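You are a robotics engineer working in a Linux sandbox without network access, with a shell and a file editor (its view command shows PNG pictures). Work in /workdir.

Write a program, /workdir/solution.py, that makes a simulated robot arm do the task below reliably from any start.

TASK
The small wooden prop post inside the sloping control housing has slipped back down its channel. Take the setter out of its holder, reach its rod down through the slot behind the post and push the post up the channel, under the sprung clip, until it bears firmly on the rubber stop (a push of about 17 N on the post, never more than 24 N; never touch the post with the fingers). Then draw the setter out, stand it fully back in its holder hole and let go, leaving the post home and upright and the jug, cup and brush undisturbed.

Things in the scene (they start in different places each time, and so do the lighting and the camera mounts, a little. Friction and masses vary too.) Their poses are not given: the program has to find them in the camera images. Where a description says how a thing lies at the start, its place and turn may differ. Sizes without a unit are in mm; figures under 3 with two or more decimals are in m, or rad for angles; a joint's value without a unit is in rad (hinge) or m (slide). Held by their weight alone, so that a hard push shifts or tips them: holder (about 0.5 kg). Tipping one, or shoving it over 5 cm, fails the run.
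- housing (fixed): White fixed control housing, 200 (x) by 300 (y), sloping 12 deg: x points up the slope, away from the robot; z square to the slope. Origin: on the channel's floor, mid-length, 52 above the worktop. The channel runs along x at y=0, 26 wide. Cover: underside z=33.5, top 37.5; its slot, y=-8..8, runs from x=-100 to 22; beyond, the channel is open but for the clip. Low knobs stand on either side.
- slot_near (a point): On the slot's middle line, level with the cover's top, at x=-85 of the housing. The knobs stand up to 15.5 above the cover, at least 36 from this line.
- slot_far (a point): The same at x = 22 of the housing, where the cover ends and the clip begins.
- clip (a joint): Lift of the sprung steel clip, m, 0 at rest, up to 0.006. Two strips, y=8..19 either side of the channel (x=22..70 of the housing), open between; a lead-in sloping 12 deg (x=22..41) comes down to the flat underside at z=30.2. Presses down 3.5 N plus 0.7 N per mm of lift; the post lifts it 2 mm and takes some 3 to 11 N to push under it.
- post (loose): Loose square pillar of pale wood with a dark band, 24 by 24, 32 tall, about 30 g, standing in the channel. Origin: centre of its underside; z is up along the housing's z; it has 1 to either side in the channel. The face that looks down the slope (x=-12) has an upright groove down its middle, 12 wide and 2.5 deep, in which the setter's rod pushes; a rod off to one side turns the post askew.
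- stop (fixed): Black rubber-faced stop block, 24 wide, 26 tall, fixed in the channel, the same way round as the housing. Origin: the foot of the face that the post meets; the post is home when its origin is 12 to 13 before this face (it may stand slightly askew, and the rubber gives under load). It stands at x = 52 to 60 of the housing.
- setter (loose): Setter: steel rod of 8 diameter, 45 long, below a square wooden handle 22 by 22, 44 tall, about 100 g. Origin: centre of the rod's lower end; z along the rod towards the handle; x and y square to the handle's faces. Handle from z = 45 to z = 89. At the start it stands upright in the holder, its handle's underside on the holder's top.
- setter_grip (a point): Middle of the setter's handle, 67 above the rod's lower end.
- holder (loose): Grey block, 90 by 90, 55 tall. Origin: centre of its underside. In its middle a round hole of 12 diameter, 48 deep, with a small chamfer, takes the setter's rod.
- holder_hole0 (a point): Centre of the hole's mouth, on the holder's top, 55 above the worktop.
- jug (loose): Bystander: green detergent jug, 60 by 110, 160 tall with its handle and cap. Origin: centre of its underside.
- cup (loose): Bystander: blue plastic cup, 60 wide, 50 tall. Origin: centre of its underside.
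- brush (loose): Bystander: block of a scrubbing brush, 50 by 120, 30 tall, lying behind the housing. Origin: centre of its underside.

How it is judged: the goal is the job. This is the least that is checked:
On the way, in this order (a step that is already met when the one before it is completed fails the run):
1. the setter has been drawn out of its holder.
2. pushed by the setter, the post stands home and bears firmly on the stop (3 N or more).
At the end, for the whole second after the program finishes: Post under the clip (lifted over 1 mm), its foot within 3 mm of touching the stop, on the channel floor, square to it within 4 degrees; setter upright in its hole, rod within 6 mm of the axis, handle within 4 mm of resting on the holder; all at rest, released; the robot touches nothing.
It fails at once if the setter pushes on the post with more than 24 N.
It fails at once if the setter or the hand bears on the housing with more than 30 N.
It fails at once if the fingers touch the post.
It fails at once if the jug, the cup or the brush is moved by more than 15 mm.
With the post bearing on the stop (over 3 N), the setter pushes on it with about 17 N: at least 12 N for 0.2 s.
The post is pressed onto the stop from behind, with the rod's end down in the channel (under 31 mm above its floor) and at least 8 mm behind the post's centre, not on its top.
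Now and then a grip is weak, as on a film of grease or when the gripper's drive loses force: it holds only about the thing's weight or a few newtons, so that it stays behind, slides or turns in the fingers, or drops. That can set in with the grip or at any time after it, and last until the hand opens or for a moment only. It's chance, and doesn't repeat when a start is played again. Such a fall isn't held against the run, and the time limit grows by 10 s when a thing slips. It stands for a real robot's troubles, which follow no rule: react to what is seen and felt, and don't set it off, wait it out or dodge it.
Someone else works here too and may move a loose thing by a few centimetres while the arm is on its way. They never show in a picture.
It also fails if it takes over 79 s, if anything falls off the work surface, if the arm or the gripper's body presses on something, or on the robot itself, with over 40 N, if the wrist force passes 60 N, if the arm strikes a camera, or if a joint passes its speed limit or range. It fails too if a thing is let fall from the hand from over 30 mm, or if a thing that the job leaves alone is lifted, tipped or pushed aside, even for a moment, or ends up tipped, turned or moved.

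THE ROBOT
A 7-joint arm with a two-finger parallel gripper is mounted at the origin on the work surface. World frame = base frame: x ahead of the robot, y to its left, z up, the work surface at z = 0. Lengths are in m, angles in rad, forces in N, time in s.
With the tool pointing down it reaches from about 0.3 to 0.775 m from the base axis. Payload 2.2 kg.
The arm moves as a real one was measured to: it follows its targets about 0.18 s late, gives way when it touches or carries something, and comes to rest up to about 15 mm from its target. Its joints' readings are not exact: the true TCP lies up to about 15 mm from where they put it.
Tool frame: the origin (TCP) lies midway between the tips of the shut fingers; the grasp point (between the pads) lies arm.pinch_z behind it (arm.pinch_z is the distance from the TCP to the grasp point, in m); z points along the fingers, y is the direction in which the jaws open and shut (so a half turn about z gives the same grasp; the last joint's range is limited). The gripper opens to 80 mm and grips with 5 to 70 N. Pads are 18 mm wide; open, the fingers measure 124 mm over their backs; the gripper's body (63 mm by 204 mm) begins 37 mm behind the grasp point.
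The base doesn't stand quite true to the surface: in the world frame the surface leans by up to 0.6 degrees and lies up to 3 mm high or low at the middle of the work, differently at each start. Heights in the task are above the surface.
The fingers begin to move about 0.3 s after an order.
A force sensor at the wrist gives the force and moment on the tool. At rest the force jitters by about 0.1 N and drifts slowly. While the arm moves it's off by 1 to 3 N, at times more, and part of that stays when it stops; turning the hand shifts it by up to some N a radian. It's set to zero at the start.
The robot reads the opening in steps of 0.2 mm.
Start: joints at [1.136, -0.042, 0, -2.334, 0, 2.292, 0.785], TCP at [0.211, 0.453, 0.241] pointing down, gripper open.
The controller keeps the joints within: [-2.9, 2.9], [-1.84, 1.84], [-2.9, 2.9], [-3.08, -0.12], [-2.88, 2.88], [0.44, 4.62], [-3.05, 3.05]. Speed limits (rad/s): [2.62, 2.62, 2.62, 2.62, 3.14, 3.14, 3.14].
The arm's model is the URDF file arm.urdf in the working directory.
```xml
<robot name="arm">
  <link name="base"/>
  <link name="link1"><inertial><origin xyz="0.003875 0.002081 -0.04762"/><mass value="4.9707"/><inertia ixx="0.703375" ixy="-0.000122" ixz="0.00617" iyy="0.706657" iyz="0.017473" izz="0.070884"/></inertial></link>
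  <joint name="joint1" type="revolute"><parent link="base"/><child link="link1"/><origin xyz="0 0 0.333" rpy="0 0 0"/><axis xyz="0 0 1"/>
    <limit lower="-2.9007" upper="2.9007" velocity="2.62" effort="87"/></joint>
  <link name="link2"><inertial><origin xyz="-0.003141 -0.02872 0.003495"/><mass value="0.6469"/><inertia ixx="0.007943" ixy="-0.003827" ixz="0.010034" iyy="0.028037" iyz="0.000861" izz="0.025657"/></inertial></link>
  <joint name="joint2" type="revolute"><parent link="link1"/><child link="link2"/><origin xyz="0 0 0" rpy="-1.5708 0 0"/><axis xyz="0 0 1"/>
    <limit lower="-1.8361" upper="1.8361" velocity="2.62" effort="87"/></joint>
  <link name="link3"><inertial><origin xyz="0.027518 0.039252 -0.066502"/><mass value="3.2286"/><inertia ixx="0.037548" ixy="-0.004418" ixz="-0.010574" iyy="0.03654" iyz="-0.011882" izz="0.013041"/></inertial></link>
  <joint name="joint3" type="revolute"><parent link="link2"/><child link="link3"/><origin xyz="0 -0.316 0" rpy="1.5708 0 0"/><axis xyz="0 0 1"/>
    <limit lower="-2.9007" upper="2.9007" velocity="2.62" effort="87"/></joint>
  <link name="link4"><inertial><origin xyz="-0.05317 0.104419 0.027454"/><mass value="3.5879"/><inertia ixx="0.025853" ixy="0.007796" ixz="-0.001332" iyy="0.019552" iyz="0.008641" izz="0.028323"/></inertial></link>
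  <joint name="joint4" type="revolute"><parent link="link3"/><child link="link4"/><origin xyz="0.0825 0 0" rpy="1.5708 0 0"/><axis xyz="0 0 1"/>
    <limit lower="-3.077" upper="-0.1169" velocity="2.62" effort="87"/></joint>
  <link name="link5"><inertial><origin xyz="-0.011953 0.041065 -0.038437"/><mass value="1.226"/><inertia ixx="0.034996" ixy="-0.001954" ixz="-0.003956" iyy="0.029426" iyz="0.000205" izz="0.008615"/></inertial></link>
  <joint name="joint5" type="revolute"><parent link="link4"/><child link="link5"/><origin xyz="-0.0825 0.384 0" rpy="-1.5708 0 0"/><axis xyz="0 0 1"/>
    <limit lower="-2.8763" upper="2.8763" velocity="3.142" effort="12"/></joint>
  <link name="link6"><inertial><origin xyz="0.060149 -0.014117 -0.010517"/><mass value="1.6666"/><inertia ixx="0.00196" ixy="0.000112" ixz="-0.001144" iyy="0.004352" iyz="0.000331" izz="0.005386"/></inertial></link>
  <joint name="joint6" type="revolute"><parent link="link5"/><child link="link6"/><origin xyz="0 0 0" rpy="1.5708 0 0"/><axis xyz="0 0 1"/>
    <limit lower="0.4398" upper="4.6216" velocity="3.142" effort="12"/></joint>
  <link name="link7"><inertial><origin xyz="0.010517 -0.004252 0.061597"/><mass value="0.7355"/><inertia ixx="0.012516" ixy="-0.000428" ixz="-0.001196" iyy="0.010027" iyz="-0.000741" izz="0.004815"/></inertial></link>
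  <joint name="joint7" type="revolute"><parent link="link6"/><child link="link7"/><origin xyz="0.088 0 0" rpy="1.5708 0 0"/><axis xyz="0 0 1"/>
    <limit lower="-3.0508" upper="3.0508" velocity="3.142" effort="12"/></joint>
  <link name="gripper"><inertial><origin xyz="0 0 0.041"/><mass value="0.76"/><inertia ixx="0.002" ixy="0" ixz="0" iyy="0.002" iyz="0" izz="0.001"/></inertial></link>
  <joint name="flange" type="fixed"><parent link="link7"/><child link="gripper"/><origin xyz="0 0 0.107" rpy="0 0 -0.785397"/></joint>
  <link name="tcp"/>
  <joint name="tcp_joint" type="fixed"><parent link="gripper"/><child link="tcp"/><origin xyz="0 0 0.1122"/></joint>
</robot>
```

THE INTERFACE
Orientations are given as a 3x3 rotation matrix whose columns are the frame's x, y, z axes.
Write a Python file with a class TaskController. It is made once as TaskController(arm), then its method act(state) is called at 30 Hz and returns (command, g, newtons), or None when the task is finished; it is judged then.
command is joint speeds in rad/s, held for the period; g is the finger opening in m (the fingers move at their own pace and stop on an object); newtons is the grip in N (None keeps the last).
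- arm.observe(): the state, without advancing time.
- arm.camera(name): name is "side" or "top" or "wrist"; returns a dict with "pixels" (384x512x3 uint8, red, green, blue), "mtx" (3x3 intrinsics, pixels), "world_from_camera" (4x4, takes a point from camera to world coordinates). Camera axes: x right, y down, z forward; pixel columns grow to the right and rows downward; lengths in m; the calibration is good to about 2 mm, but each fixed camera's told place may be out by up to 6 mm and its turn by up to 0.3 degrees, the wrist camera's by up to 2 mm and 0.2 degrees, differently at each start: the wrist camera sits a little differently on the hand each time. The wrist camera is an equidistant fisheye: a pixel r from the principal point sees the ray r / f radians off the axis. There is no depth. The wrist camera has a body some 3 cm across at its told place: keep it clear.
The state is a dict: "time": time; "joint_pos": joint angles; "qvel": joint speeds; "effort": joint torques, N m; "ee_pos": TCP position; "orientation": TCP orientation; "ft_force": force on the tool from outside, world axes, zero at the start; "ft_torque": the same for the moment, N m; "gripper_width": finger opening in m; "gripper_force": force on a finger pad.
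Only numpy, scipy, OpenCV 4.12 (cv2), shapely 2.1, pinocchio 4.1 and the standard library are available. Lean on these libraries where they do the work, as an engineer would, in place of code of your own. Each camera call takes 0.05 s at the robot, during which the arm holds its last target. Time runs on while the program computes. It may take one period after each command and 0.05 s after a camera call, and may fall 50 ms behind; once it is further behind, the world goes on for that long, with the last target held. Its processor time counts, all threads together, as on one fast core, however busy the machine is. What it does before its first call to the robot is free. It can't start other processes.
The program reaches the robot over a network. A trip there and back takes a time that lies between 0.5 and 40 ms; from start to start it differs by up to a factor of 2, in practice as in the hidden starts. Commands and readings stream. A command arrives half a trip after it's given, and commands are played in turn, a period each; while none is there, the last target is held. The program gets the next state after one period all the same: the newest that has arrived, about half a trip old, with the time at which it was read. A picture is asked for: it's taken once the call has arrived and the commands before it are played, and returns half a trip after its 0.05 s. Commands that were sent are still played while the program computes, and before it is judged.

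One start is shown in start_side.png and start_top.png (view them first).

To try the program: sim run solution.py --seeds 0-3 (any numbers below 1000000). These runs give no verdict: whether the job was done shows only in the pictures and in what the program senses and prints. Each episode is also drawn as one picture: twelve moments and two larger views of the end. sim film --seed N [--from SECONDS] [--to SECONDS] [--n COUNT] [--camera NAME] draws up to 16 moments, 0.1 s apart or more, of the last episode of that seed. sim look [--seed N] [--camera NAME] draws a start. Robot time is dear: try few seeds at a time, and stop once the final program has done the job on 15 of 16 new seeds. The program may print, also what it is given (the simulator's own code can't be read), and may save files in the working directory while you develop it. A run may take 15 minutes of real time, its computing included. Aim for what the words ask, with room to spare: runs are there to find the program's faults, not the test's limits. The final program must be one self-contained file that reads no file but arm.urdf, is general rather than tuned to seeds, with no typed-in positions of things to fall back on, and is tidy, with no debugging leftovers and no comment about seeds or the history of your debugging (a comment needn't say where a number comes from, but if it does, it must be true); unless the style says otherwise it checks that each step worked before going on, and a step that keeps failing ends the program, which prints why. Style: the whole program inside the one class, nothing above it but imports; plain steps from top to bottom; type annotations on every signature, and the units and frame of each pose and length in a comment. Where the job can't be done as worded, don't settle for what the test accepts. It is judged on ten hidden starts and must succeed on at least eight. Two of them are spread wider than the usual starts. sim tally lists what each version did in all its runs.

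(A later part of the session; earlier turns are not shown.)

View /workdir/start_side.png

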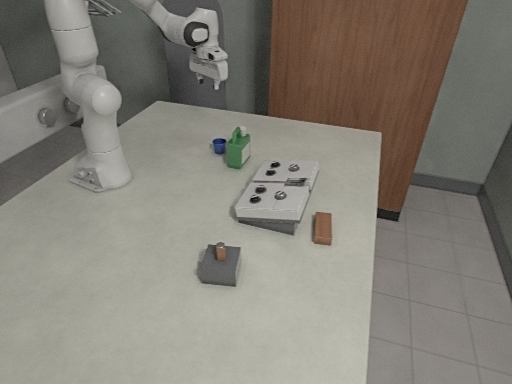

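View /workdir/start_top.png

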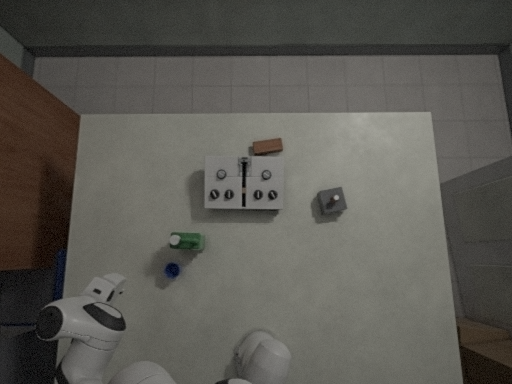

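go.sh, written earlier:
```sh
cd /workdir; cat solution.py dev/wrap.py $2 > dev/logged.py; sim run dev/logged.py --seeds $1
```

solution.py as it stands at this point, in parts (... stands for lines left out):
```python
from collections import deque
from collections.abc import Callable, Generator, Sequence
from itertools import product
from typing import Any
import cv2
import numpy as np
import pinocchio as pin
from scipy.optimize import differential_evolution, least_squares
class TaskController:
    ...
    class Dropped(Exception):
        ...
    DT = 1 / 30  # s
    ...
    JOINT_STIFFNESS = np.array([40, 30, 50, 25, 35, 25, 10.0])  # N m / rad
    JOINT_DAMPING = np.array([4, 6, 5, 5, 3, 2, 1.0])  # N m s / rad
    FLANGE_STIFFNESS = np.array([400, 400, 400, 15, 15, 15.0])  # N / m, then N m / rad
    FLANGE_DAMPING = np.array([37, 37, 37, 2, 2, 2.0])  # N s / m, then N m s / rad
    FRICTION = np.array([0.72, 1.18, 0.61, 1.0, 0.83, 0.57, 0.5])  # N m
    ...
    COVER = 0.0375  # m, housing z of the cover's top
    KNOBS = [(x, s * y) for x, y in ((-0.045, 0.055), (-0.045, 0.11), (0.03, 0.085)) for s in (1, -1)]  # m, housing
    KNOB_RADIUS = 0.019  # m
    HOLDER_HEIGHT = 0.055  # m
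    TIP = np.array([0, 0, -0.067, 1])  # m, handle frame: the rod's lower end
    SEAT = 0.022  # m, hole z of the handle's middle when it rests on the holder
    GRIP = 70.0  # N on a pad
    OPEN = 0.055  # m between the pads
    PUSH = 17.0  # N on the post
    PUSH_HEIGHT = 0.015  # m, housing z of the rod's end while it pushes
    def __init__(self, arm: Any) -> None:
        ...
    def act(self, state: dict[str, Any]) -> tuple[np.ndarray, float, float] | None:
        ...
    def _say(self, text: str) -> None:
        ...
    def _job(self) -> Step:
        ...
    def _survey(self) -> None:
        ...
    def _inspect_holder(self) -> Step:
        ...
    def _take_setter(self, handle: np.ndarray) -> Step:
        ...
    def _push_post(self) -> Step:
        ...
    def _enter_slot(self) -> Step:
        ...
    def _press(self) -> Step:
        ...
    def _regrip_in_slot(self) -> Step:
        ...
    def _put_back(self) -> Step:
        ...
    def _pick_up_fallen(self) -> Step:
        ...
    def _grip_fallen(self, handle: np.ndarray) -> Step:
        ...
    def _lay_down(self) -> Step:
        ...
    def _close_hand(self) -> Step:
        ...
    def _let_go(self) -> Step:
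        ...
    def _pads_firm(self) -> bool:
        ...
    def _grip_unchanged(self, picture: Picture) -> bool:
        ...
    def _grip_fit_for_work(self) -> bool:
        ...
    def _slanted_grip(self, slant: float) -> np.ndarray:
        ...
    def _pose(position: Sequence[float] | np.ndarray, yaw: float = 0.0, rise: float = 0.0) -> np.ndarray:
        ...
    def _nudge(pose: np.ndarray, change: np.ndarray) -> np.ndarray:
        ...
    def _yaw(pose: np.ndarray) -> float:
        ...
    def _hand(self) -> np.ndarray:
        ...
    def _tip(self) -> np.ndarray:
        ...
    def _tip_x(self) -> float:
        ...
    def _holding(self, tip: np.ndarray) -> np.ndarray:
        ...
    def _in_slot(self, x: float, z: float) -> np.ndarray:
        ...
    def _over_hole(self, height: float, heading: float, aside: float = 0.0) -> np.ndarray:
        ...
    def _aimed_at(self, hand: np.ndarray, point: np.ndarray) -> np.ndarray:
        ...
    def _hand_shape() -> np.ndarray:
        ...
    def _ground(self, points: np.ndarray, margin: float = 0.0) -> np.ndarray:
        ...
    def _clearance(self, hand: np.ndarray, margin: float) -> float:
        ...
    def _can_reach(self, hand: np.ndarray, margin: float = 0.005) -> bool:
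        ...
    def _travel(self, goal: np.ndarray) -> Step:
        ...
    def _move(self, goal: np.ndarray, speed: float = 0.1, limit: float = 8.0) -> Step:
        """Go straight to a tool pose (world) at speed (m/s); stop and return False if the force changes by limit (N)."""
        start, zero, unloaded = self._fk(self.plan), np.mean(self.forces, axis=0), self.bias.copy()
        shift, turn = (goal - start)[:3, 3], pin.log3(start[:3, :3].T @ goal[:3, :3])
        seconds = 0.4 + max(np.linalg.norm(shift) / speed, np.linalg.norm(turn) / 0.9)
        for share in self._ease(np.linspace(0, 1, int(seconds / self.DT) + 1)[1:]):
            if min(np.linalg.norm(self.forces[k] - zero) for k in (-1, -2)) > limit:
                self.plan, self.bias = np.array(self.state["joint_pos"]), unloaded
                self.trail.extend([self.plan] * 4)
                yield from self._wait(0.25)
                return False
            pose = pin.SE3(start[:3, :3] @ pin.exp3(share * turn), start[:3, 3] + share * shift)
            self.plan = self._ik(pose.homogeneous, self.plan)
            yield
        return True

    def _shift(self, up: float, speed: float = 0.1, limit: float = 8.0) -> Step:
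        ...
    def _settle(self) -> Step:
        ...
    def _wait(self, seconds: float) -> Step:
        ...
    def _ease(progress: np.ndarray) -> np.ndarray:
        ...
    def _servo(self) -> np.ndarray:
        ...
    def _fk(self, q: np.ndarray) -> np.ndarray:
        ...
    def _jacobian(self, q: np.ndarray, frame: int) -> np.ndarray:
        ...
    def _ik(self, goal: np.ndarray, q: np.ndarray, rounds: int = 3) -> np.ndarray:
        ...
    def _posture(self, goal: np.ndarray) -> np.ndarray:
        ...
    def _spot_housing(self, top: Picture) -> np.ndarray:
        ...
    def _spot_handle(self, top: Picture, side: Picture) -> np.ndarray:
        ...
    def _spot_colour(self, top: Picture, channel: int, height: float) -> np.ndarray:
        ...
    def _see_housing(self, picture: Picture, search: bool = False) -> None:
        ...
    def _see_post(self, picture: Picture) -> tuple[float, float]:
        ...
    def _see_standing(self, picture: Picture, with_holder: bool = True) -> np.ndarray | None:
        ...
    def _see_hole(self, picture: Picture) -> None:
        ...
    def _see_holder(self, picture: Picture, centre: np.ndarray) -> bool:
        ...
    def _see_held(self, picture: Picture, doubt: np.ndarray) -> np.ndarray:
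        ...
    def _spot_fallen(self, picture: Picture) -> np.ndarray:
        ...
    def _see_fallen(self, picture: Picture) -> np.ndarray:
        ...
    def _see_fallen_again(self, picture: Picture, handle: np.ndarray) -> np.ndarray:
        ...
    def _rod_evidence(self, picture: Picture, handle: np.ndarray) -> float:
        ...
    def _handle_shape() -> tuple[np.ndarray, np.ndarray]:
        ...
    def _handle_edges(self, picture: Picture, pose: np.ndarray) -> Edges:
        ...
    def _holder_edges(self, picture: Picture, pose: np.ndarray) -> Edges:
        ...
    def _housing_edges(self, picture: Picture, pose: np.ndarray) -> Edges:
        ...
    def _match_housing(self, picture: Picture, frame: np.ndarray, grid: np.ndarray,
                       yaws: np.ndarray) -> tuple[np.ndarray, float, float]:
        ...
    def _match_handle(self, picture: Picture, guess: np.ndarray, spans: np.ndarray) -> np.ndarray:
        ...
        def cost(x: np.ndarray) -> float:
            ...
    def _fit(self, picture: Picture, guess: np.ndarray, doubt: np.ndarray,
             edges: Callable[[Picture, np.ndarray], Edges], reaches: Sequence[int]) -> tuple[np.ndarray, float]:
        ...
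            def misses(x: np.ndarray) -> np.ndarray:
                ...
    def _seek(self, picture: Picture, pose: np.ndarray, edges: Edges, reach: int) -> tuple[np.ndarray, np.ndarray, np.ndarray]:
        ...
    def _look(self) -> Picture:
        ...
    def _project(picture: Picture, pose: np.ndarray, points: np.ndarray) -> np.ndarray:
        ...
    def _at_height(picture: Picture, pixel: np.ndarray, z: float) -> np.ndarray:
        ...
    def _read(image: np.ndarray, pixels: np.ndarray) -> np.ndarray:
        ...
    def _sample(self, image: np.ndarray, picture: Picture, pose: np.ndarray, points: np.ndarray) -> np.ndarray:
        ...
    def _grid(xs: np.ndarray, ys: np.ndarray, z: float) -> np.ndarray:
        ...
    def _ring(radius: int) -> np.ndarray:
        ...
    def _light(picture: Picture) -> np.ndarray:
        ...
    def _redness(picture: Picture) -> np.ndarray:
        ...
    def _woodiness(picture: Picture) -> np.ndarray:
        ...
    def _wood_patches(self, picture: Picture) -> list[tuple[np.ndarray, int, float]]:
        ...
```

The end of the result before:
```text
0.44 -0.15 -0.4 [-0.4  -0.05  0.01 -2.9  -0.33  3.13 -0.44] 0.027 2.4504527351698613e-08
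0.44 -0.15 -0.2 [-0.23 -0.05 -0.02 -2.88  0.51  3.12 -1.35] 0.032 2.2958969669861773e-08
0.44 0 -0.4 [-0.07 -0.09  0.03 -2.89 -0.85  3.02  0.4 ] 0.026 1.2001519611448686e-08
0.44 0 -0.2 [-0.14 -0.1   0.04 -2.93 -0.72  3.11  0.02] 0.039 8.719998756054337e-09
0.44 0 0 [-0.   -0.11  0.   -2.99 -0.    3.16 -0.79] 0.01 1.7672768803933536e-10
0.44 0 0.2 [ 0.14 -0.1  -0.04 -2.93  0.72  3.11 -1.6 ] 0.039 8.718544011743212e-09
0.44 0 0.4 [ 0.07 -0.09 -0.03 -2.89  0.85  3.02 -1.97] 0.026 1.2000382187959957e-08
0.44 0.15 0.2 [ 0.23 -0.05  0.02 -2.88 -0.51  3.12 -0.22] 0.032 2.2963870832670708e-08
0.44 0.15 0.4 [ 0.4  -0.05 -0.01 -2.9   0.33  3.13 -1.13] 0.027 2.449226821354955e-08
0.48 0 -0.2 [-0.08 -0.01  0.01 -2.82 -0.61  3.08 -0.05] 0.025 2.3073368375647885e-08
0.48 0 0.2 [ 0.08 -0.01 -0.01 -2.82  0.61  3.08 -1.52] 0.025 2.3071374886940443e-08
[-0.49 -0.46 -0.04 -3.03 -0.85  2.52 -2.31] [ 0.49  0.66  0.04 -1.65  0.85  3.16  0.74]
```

```bash
cd /workdir; python3 - <<'E'
s=open('solution.py').read()
s=s.replace("""        seconds = 0.4 + max(np.linalg.norm(shift) / speed, np.linalg.norm(turn) / 0.9)
""","""        seconds = 0.4 + max(np.linalg.norm(shift) / speed, abs(self._ik(goal, self.plan, 12) - self.plan).max() / 0.6)
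""")
open('solution.py','w').write(s)
E
bash dev/go.sh 9,12,14,7 2>&1 | head -5; ls data/run*
```

```text
seed 9: ran (39.98 s, 0.13 s of it while the program computed)
  peaks (forces smoothed over 0.04 s; joint_speed as a share of its limit): {'wrist_N': 17.41, 'joint_speed': 0.48}
  printed:
     13.1 s  setter drawn out of its holder
     25.1 s  push ended at x = 34.4 mm with 17.2 N
data/run_12507.pkl
data/run_13899.pkl
data/run_14815.pkl
data/run_15544.pkl
data/run_16299.pkl
data/run_22229.pkl
data/run_24222.pkl
data/run_38260.pkl
data/run_46586.pkl
data/run_47841.pkl
data/run_480.pkl
```

```bash
cd /workdir; cat > dev/sum.py <<'E'
import sys,pickle,numpy as np
np.set_printoptions(precision=1,suppress=True,linewidth=200)
for k in sys.argv[1:]:
    l,p=pickle.load(open(f'data/run_{k}.pkl','rb'));print('==',k,'end',l[-1]['time']);last=None;o=[]
    for x in l:
        n=x['names'][1:3]
        if n!=last and n[-1:] not in(['_wait'],['_settle']): o.append(f"{x['time']:.1f} {'/'.join(n)}");last=n
    print(' | '.join(o))
    for x in p:
        if x['fits']: print(f"  {x['state']['time']:.1f}",x['who'][1],' '.join(f"{f[0][1:4]}{'*'*f[3]} {f[2]:.2f} {f[1][:3,3]*1000}" for f in x['fits']))
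E
python3 dev/sum.py 16299 12507 47841 13899; ls /tmp/bash_jobs.*/ | tail -1
```

```text
== 16299 end 38.55
0.0 _inspect_holder/_travel | 4.5 _take_setter/_move | 10.4 _take_setter/_close_hand | 11.5 _take_setter/_shift | 13.1 _push_post/_travel | 15.1 _push_post/_enter_slot | 18.4 _push_post/_press | 26.1 _push_post/_move | 27.0 _put_back/_travel | 29.3 _put_back/_move | 31.5 _put_back/_shift | 35.4 _put_back/_let_go | 37.0 _inspect_holder/_travel | 38.5 
  0.0 _survey hou 1.00 [510.9 -80.4  52. ]
  4.5 _inspect_holder han 0.70 [ 357.6 -431.7   77. ] hol 0.65 [ 357.2 -432.5   60.6] han 0.70 [ 357.7 -429.7   82.7]
  6.3 _take_setter han 0.94 [ 359.1 -426.4   82.7] hol 0.75 [ 357.7 -425.8   66. ] han 1.00 [ 358.6 -425.6   85.3]
  7.3 _take_setter han 0.92 [ 359.3 -424.5   85.3] hol 0.77 [ 358.4 -424.5   65.7] han 0.82 [ 358.9 -423.5   87.6]
  10.4 _take_setter han 0.70 [ 358.  -425.2   87.6]
  11.4 _close_hand han* 0.82 [-2.2  1.6 -7.6]
  12.2 _take_setter han* 0.94 [-2.5  1.6 -7. ]
  15.2 _enter_slot hou 0.77 [514.3 -87.5  62.5] han* 0.88 [-2.1  1.6 -7.6]
  16.4 _enter_slot hou 0.69 [514.  -87.   62.2] han* 0.72 [-2.   1.4 -8. ]
  18.4 _grip_fit_for_work han* 0.80 [-2.3  1.5 -7.2]
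  18.7 _press hou 0.61 [513.8 -86.6  62. ] han* 0.80 [-1.9  1.5 -7.8]
  19.4 _press hou 0.62 [514.  -86.8  62.2] han* 0.72 [-2.   1.5 -7.6]
  20.0 _press hou 0.64 [514.5 -87.1  61.9] han* 0.80 [-2.   1.5 -7.8]
  20.9 _press hou 0.61 [514.5 -87.5  61.7] han* 0.80 [-1.8  1.5 -8. ]
  26.1 _grip_fit_for_work han* 0.82 [-1.5  1.4 -8.2]
  27.0 _push_post hou 0.72 [514.5 -88.4  61.8]
  29.3 _put_back han* 0.70 [-2.   1.3 -7.4] hol 0.59 [ 357.3 -427.9   67.5]
  30.5 _put_back han* 0.78 [-2.7  1.4 -6.6] hol 0.64 [ 357.8 -426.4   66.9]
  38.5 _inspect_holder han 0.96 [ 356.5 -429.3   88. ] hol 0.68 [ 356.7 -428.3   67.7] han 0.98 [ 357.1 -429.2   88.5]
== 12507 end 34.3
0.0 _inspect_holder/_travel | 2.3 _take_setter/_move | 6.1 _take_setter/_close_hand | 7.2 _take_setter/_shift | 8.7 _push_post/_travel | 10.5 _push_post/_enter_slot | 13.6 _push_post/_press | 22.2 _push_post/_move | 23.1 _put_back/_travel | 25.2 _put_back/_move | 27.4 _put_back/_shift | 31.1 _put_back/_let_go | 32.7 _inspect_holder/_travel | 34.3 
  0.0 _survey hou 1.00 [600.3 -61.7  52.2]
  2.3 _inspect_holder han 0.88 [528.  176.4  77. ] hol 0.41 [528.9 179.1  65.3] han 0.89 [528.1 179.4  87.3]
  3.6 _take_setter han 0.91 [527.3 180.5  87.3] hol 0.41 [528.1 180.2  65.2] han 0.91 [527.3 180.5  87.2]
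  4.7 _take_setter han 0.82 [526.3 181.4  87.2] hol 0.41 [527.3 181.1  64.5] han 0.89 [526.3 181.6  87.2]
  6.1 _take_setter han 0.84 [525.7 183.2  87.1]
  7.0 _close_hand han* 0.93 [ 1.1  0.8 -7.9]
  7.9 _take_setter han* 0.91 [ 0.9  0.8 -7.5]
  10.6 _enter_slot hou 0.78 [610.2 -67.3  66.6] han* 0.89 [ 0.8  0.9 -7.9]
  11.7 _enter_slot hou 0.76 [609.8 -66.4  66.4] han* 0.80 [ 0.8  0.8 -8. ]
  13.6 _grip_fit_for_work han* 0.79 [ 1.   0.8 -7.9]
  13.9 _press hou 0.69 [609.3 -65.7  66.2] han* 0.73 [ 1.   0.8 -7.9]
  14.7 _press hou 0.66 [609.3 -66.1  66.1] han* 0.86 [ 0.7  0.8 -7.4]
  15.3 _press hou 0.65 [609.3 -66.6  65.8] han* 0.80 [ 0.7  0.8 -7.4]
  15.9 _press hou 0.64 [609.2 -67.1  65.7] han* 0.79 [ 0.7  0.8 -7.5]
  16.6 _press hou 0.64 [609.4 -67.6  65.5] han* 0.75 [ 0.9  0.8 -7.7]
  17.4 _press hou 0.65 [609.5 -68.2  65.5] han* 0.84 [ 0.7  0.8 -7.4]
  22.2 _grip_fit_for_work han* 0.77 [ 0.7  0.7 -7.4]
  23.1 _push_post hou 0.72 [609.7 -69.3  65.5]
  25.2 _put_back han* 0.86 [ 0.5  0.8 -7.2] hol 0.32 [529.  178.3  64.6]
  26.3 _put_back han* 0.93 [ 0.6  0.8 -7.3] hol 0.38 [528.  179.6  63.7]
  34.3 _inspect_holder han 0.96 [529.5 177.7  86.9] hol 0.47 [529.2 178.3  64.2] han 0.98 [529.5 177.7  86.5]
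== 47841 end 35.075
0.0 _inspect_holder/_travel | 2.1 _take_setter/_move | 5.8 _take_setter/_close_hand | 6.9 _take_setter/_shift | 8.4 _push_post/_travel | 10.8 _push_post/_enter_slot | 14.1 _push_post/_press | 21.8 _push_post/_move | 22.7 _put_back/_travel | 25.9 _put_back/_move | 28.0 _put_back/_shift | 31.9 _put_back/_let_go | 33.5 _inspect_holder/_travel | 35.1 
  0.0 _survey hou 1.00 [511.  -85.9  52.1]
  2.1 _inspect_holder han 0.70 [428.  360.1  77. ] hol 0.80 [428.2 362.2  62.3] han 0.73 [427.2 362.1  84.3]
  3.3 _take_setter han 0.92 [425.1 362.2  84.3] hol 0.85 [426.7 362.1  61.3] han 0.92 [425.3 362.2  83.8]
  4.4 _take_setter han 0.96 [424.5 362.7  83.8] hol 0.83 [425.5 362.5  61.1] han 0.98 [424.5 362.5  83.3]
  5.8 _take_setter han 0.96 [423.5 363.   83.2]
  6.7 _close_hand han* 0.92 [ 0.6  1.1 -8.4]
  7.6 _take_setter han* 0.96 [ 0.4  1.2 -7.7]
  11.0 _enter_slot hou 0.78 [523.  -96.8  62.5] han* 0.94 [ 0.2  1.2 -7.7]
  12.1 _enter_slot hou 0.69 [522.8 -96.4  62.2] han* 0.82 [ 0.3  1.1 -7.9]
  14.1 _grip_fit_for_work han* 0.88 [ 0.4  1.1 -7.8]
  14.4 _press hou 0.64 [522.6 -95.9  61.9] han* 0.90 [-0.1  1.1 -7.1]
  15.2 _press hou 0.60 [522.8 -95.9  61.9] han* 0.86 [ 0.1  1.1 -7.5]
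  15.8 _press hou 0.68 [523.  -96.1  62. ] han* 0.84 [ 0.4  1.2 -7.8]
  16.4 _press hou 0.65 [523.2 -96.4  61.9] han* 0.82 [ 0.5  1.1 -8. ]
  17.3 _press hou 0.69 [523.4 -96.7  61.8] han* 0.78 [ 0.7  1.1 -8.2]
  21.8 _grip_fit_for_work han* 0.76 [ 0.8  1.1 -8.3]
  22.7 _push_post hou 0.75 [523.4 -97.5  62. ]
  25.9 _put_back han* 0.72 [-0.8  1.2 -6.4] hol 0.68 [427.9 362.8  63.1]
  27.0 _put_back han* 0.74 [-1.3  1.3 -5.6] hol 0.74 [426.8 362.7  61.7]
  35.1 _inspect_holder han 0.96 [429.  361.2  83.7] hol 0.86 [428.6 361.5  61.7] han 0.96 [429.1 361.3  83.7]
== 13899 end 43.1833
0.0 _inspect_holder/_travel | 4.3 _take_setter/_move | 8.0 _take_setter/_close_hand | 9.1 _take_setter/_shift | 10.6 _push_post/_travel | 12.7 _push_post/_enter_slot | 16.0 _push_post/_regrip_in_slot | 22.6 _push_post/_press | 30.3 _push_post/_move | 31.2 _put_back/_travel | 34.0 _put_back/_move | 36.0 _put_back/_shift | 40.0 _put_back/_let_go | 41.6 _inspect_holder/_travel | 43.2 
  0.0 _survey hou 1.00 [655.  -53.3  51.9]
  4.3 _inspect_holder han 0.79 [ 375.1 -360.2   77. ] hol 0.90 [ 375.7 -357.3   63.8] han 0.82 [ 375.6 -356.9   85.8]
  5.5 _take_setter han 0.98 [ 376.  -355.3   85.8] hol 1.00 [ 375.6 -356.3   62. ] han 0.96 [ 375.8 -355.5   84.9]
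  6.6 _take_setter han 0.88 [ 376.7 -354.2   84.8] hol 0.92 [ 376.1 -355.    61.4] han 0.96 [ 376.2 -354.3   84. ]
  8.0 _take_setter han 0.82 [ 377.1 -352.7   83.9]
  8.9 _close_hand han* 0.93 [ 1.   0.4 -7.4]
  9.8 _take_setter han* 0.94 [ 0.7  0.3 -6.7]
  12.9 _enter_slot hou 0.83 [665.9 -55.7  65.6] han* 0.88 [ 0.3  0.4 -6.6]
  14.0 _enter_slot hou 0.70 [665.2 -55.4  65.2] han* 0.82 [ 0.4  0.5 -6.8]
  16.0 _grip_fit_for_work han* 0.86 [-0.1  0.5 -5.7]
  18.9 _close_hand han* 0.94 [ 0.2  0.3 -6.8]
  19.1 _grip_fit_for_work han* 1.00 [-0.1  0.2 -6.4]
  21.3 _close_hand han* 0.90 [ 0.4  0.2 -6.5]
  22.6 _grip_fit_for_work han* 0.94 [-0.4  0.2 -5.3]
  22.9 _press hou 0.63 [664.9 -54.5  65. ] han* 0.98 [-0.4  0.1 -5.4]
  23.7 _press hou 0.56 [664.9 -55.   64.7] han* 0.92 [-0.4  0.1 -5.4]
  24.3 _press hou 0.58 [664.7 -55.7  64.7] han* 0.96 [-0.2  0.1 -5.8]
  24.9 _press hou 0.56 [664.7 -56.3  64.4] han* 0.90 [-0.   0.1 -5.8]
  30.3 _grip_fit_for_work han* 0.96 [ 0.1  0.1 -5.8]
  31.2 _push_post hou 0.71 [665.2 -57.7  64.3]
  34.0 _put_back han* 0.78 [-0.   0.2 -5.9] hol 0.76 [ 375.7 -357.    64. ]
  35.1 _put_back han* 0.92 [ 0.1  0.2 -6.1] hol 0.84 [ 375.9 -356.    62.4]
  43.2 _inspect_holder han 0.98 [ 374.1 -359.4   84.4] hol 0.94 [ 375.1 -358.    63.3] han 0.96 [ 374.6 -359.2   84.9]
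72edde3d8a2e
```

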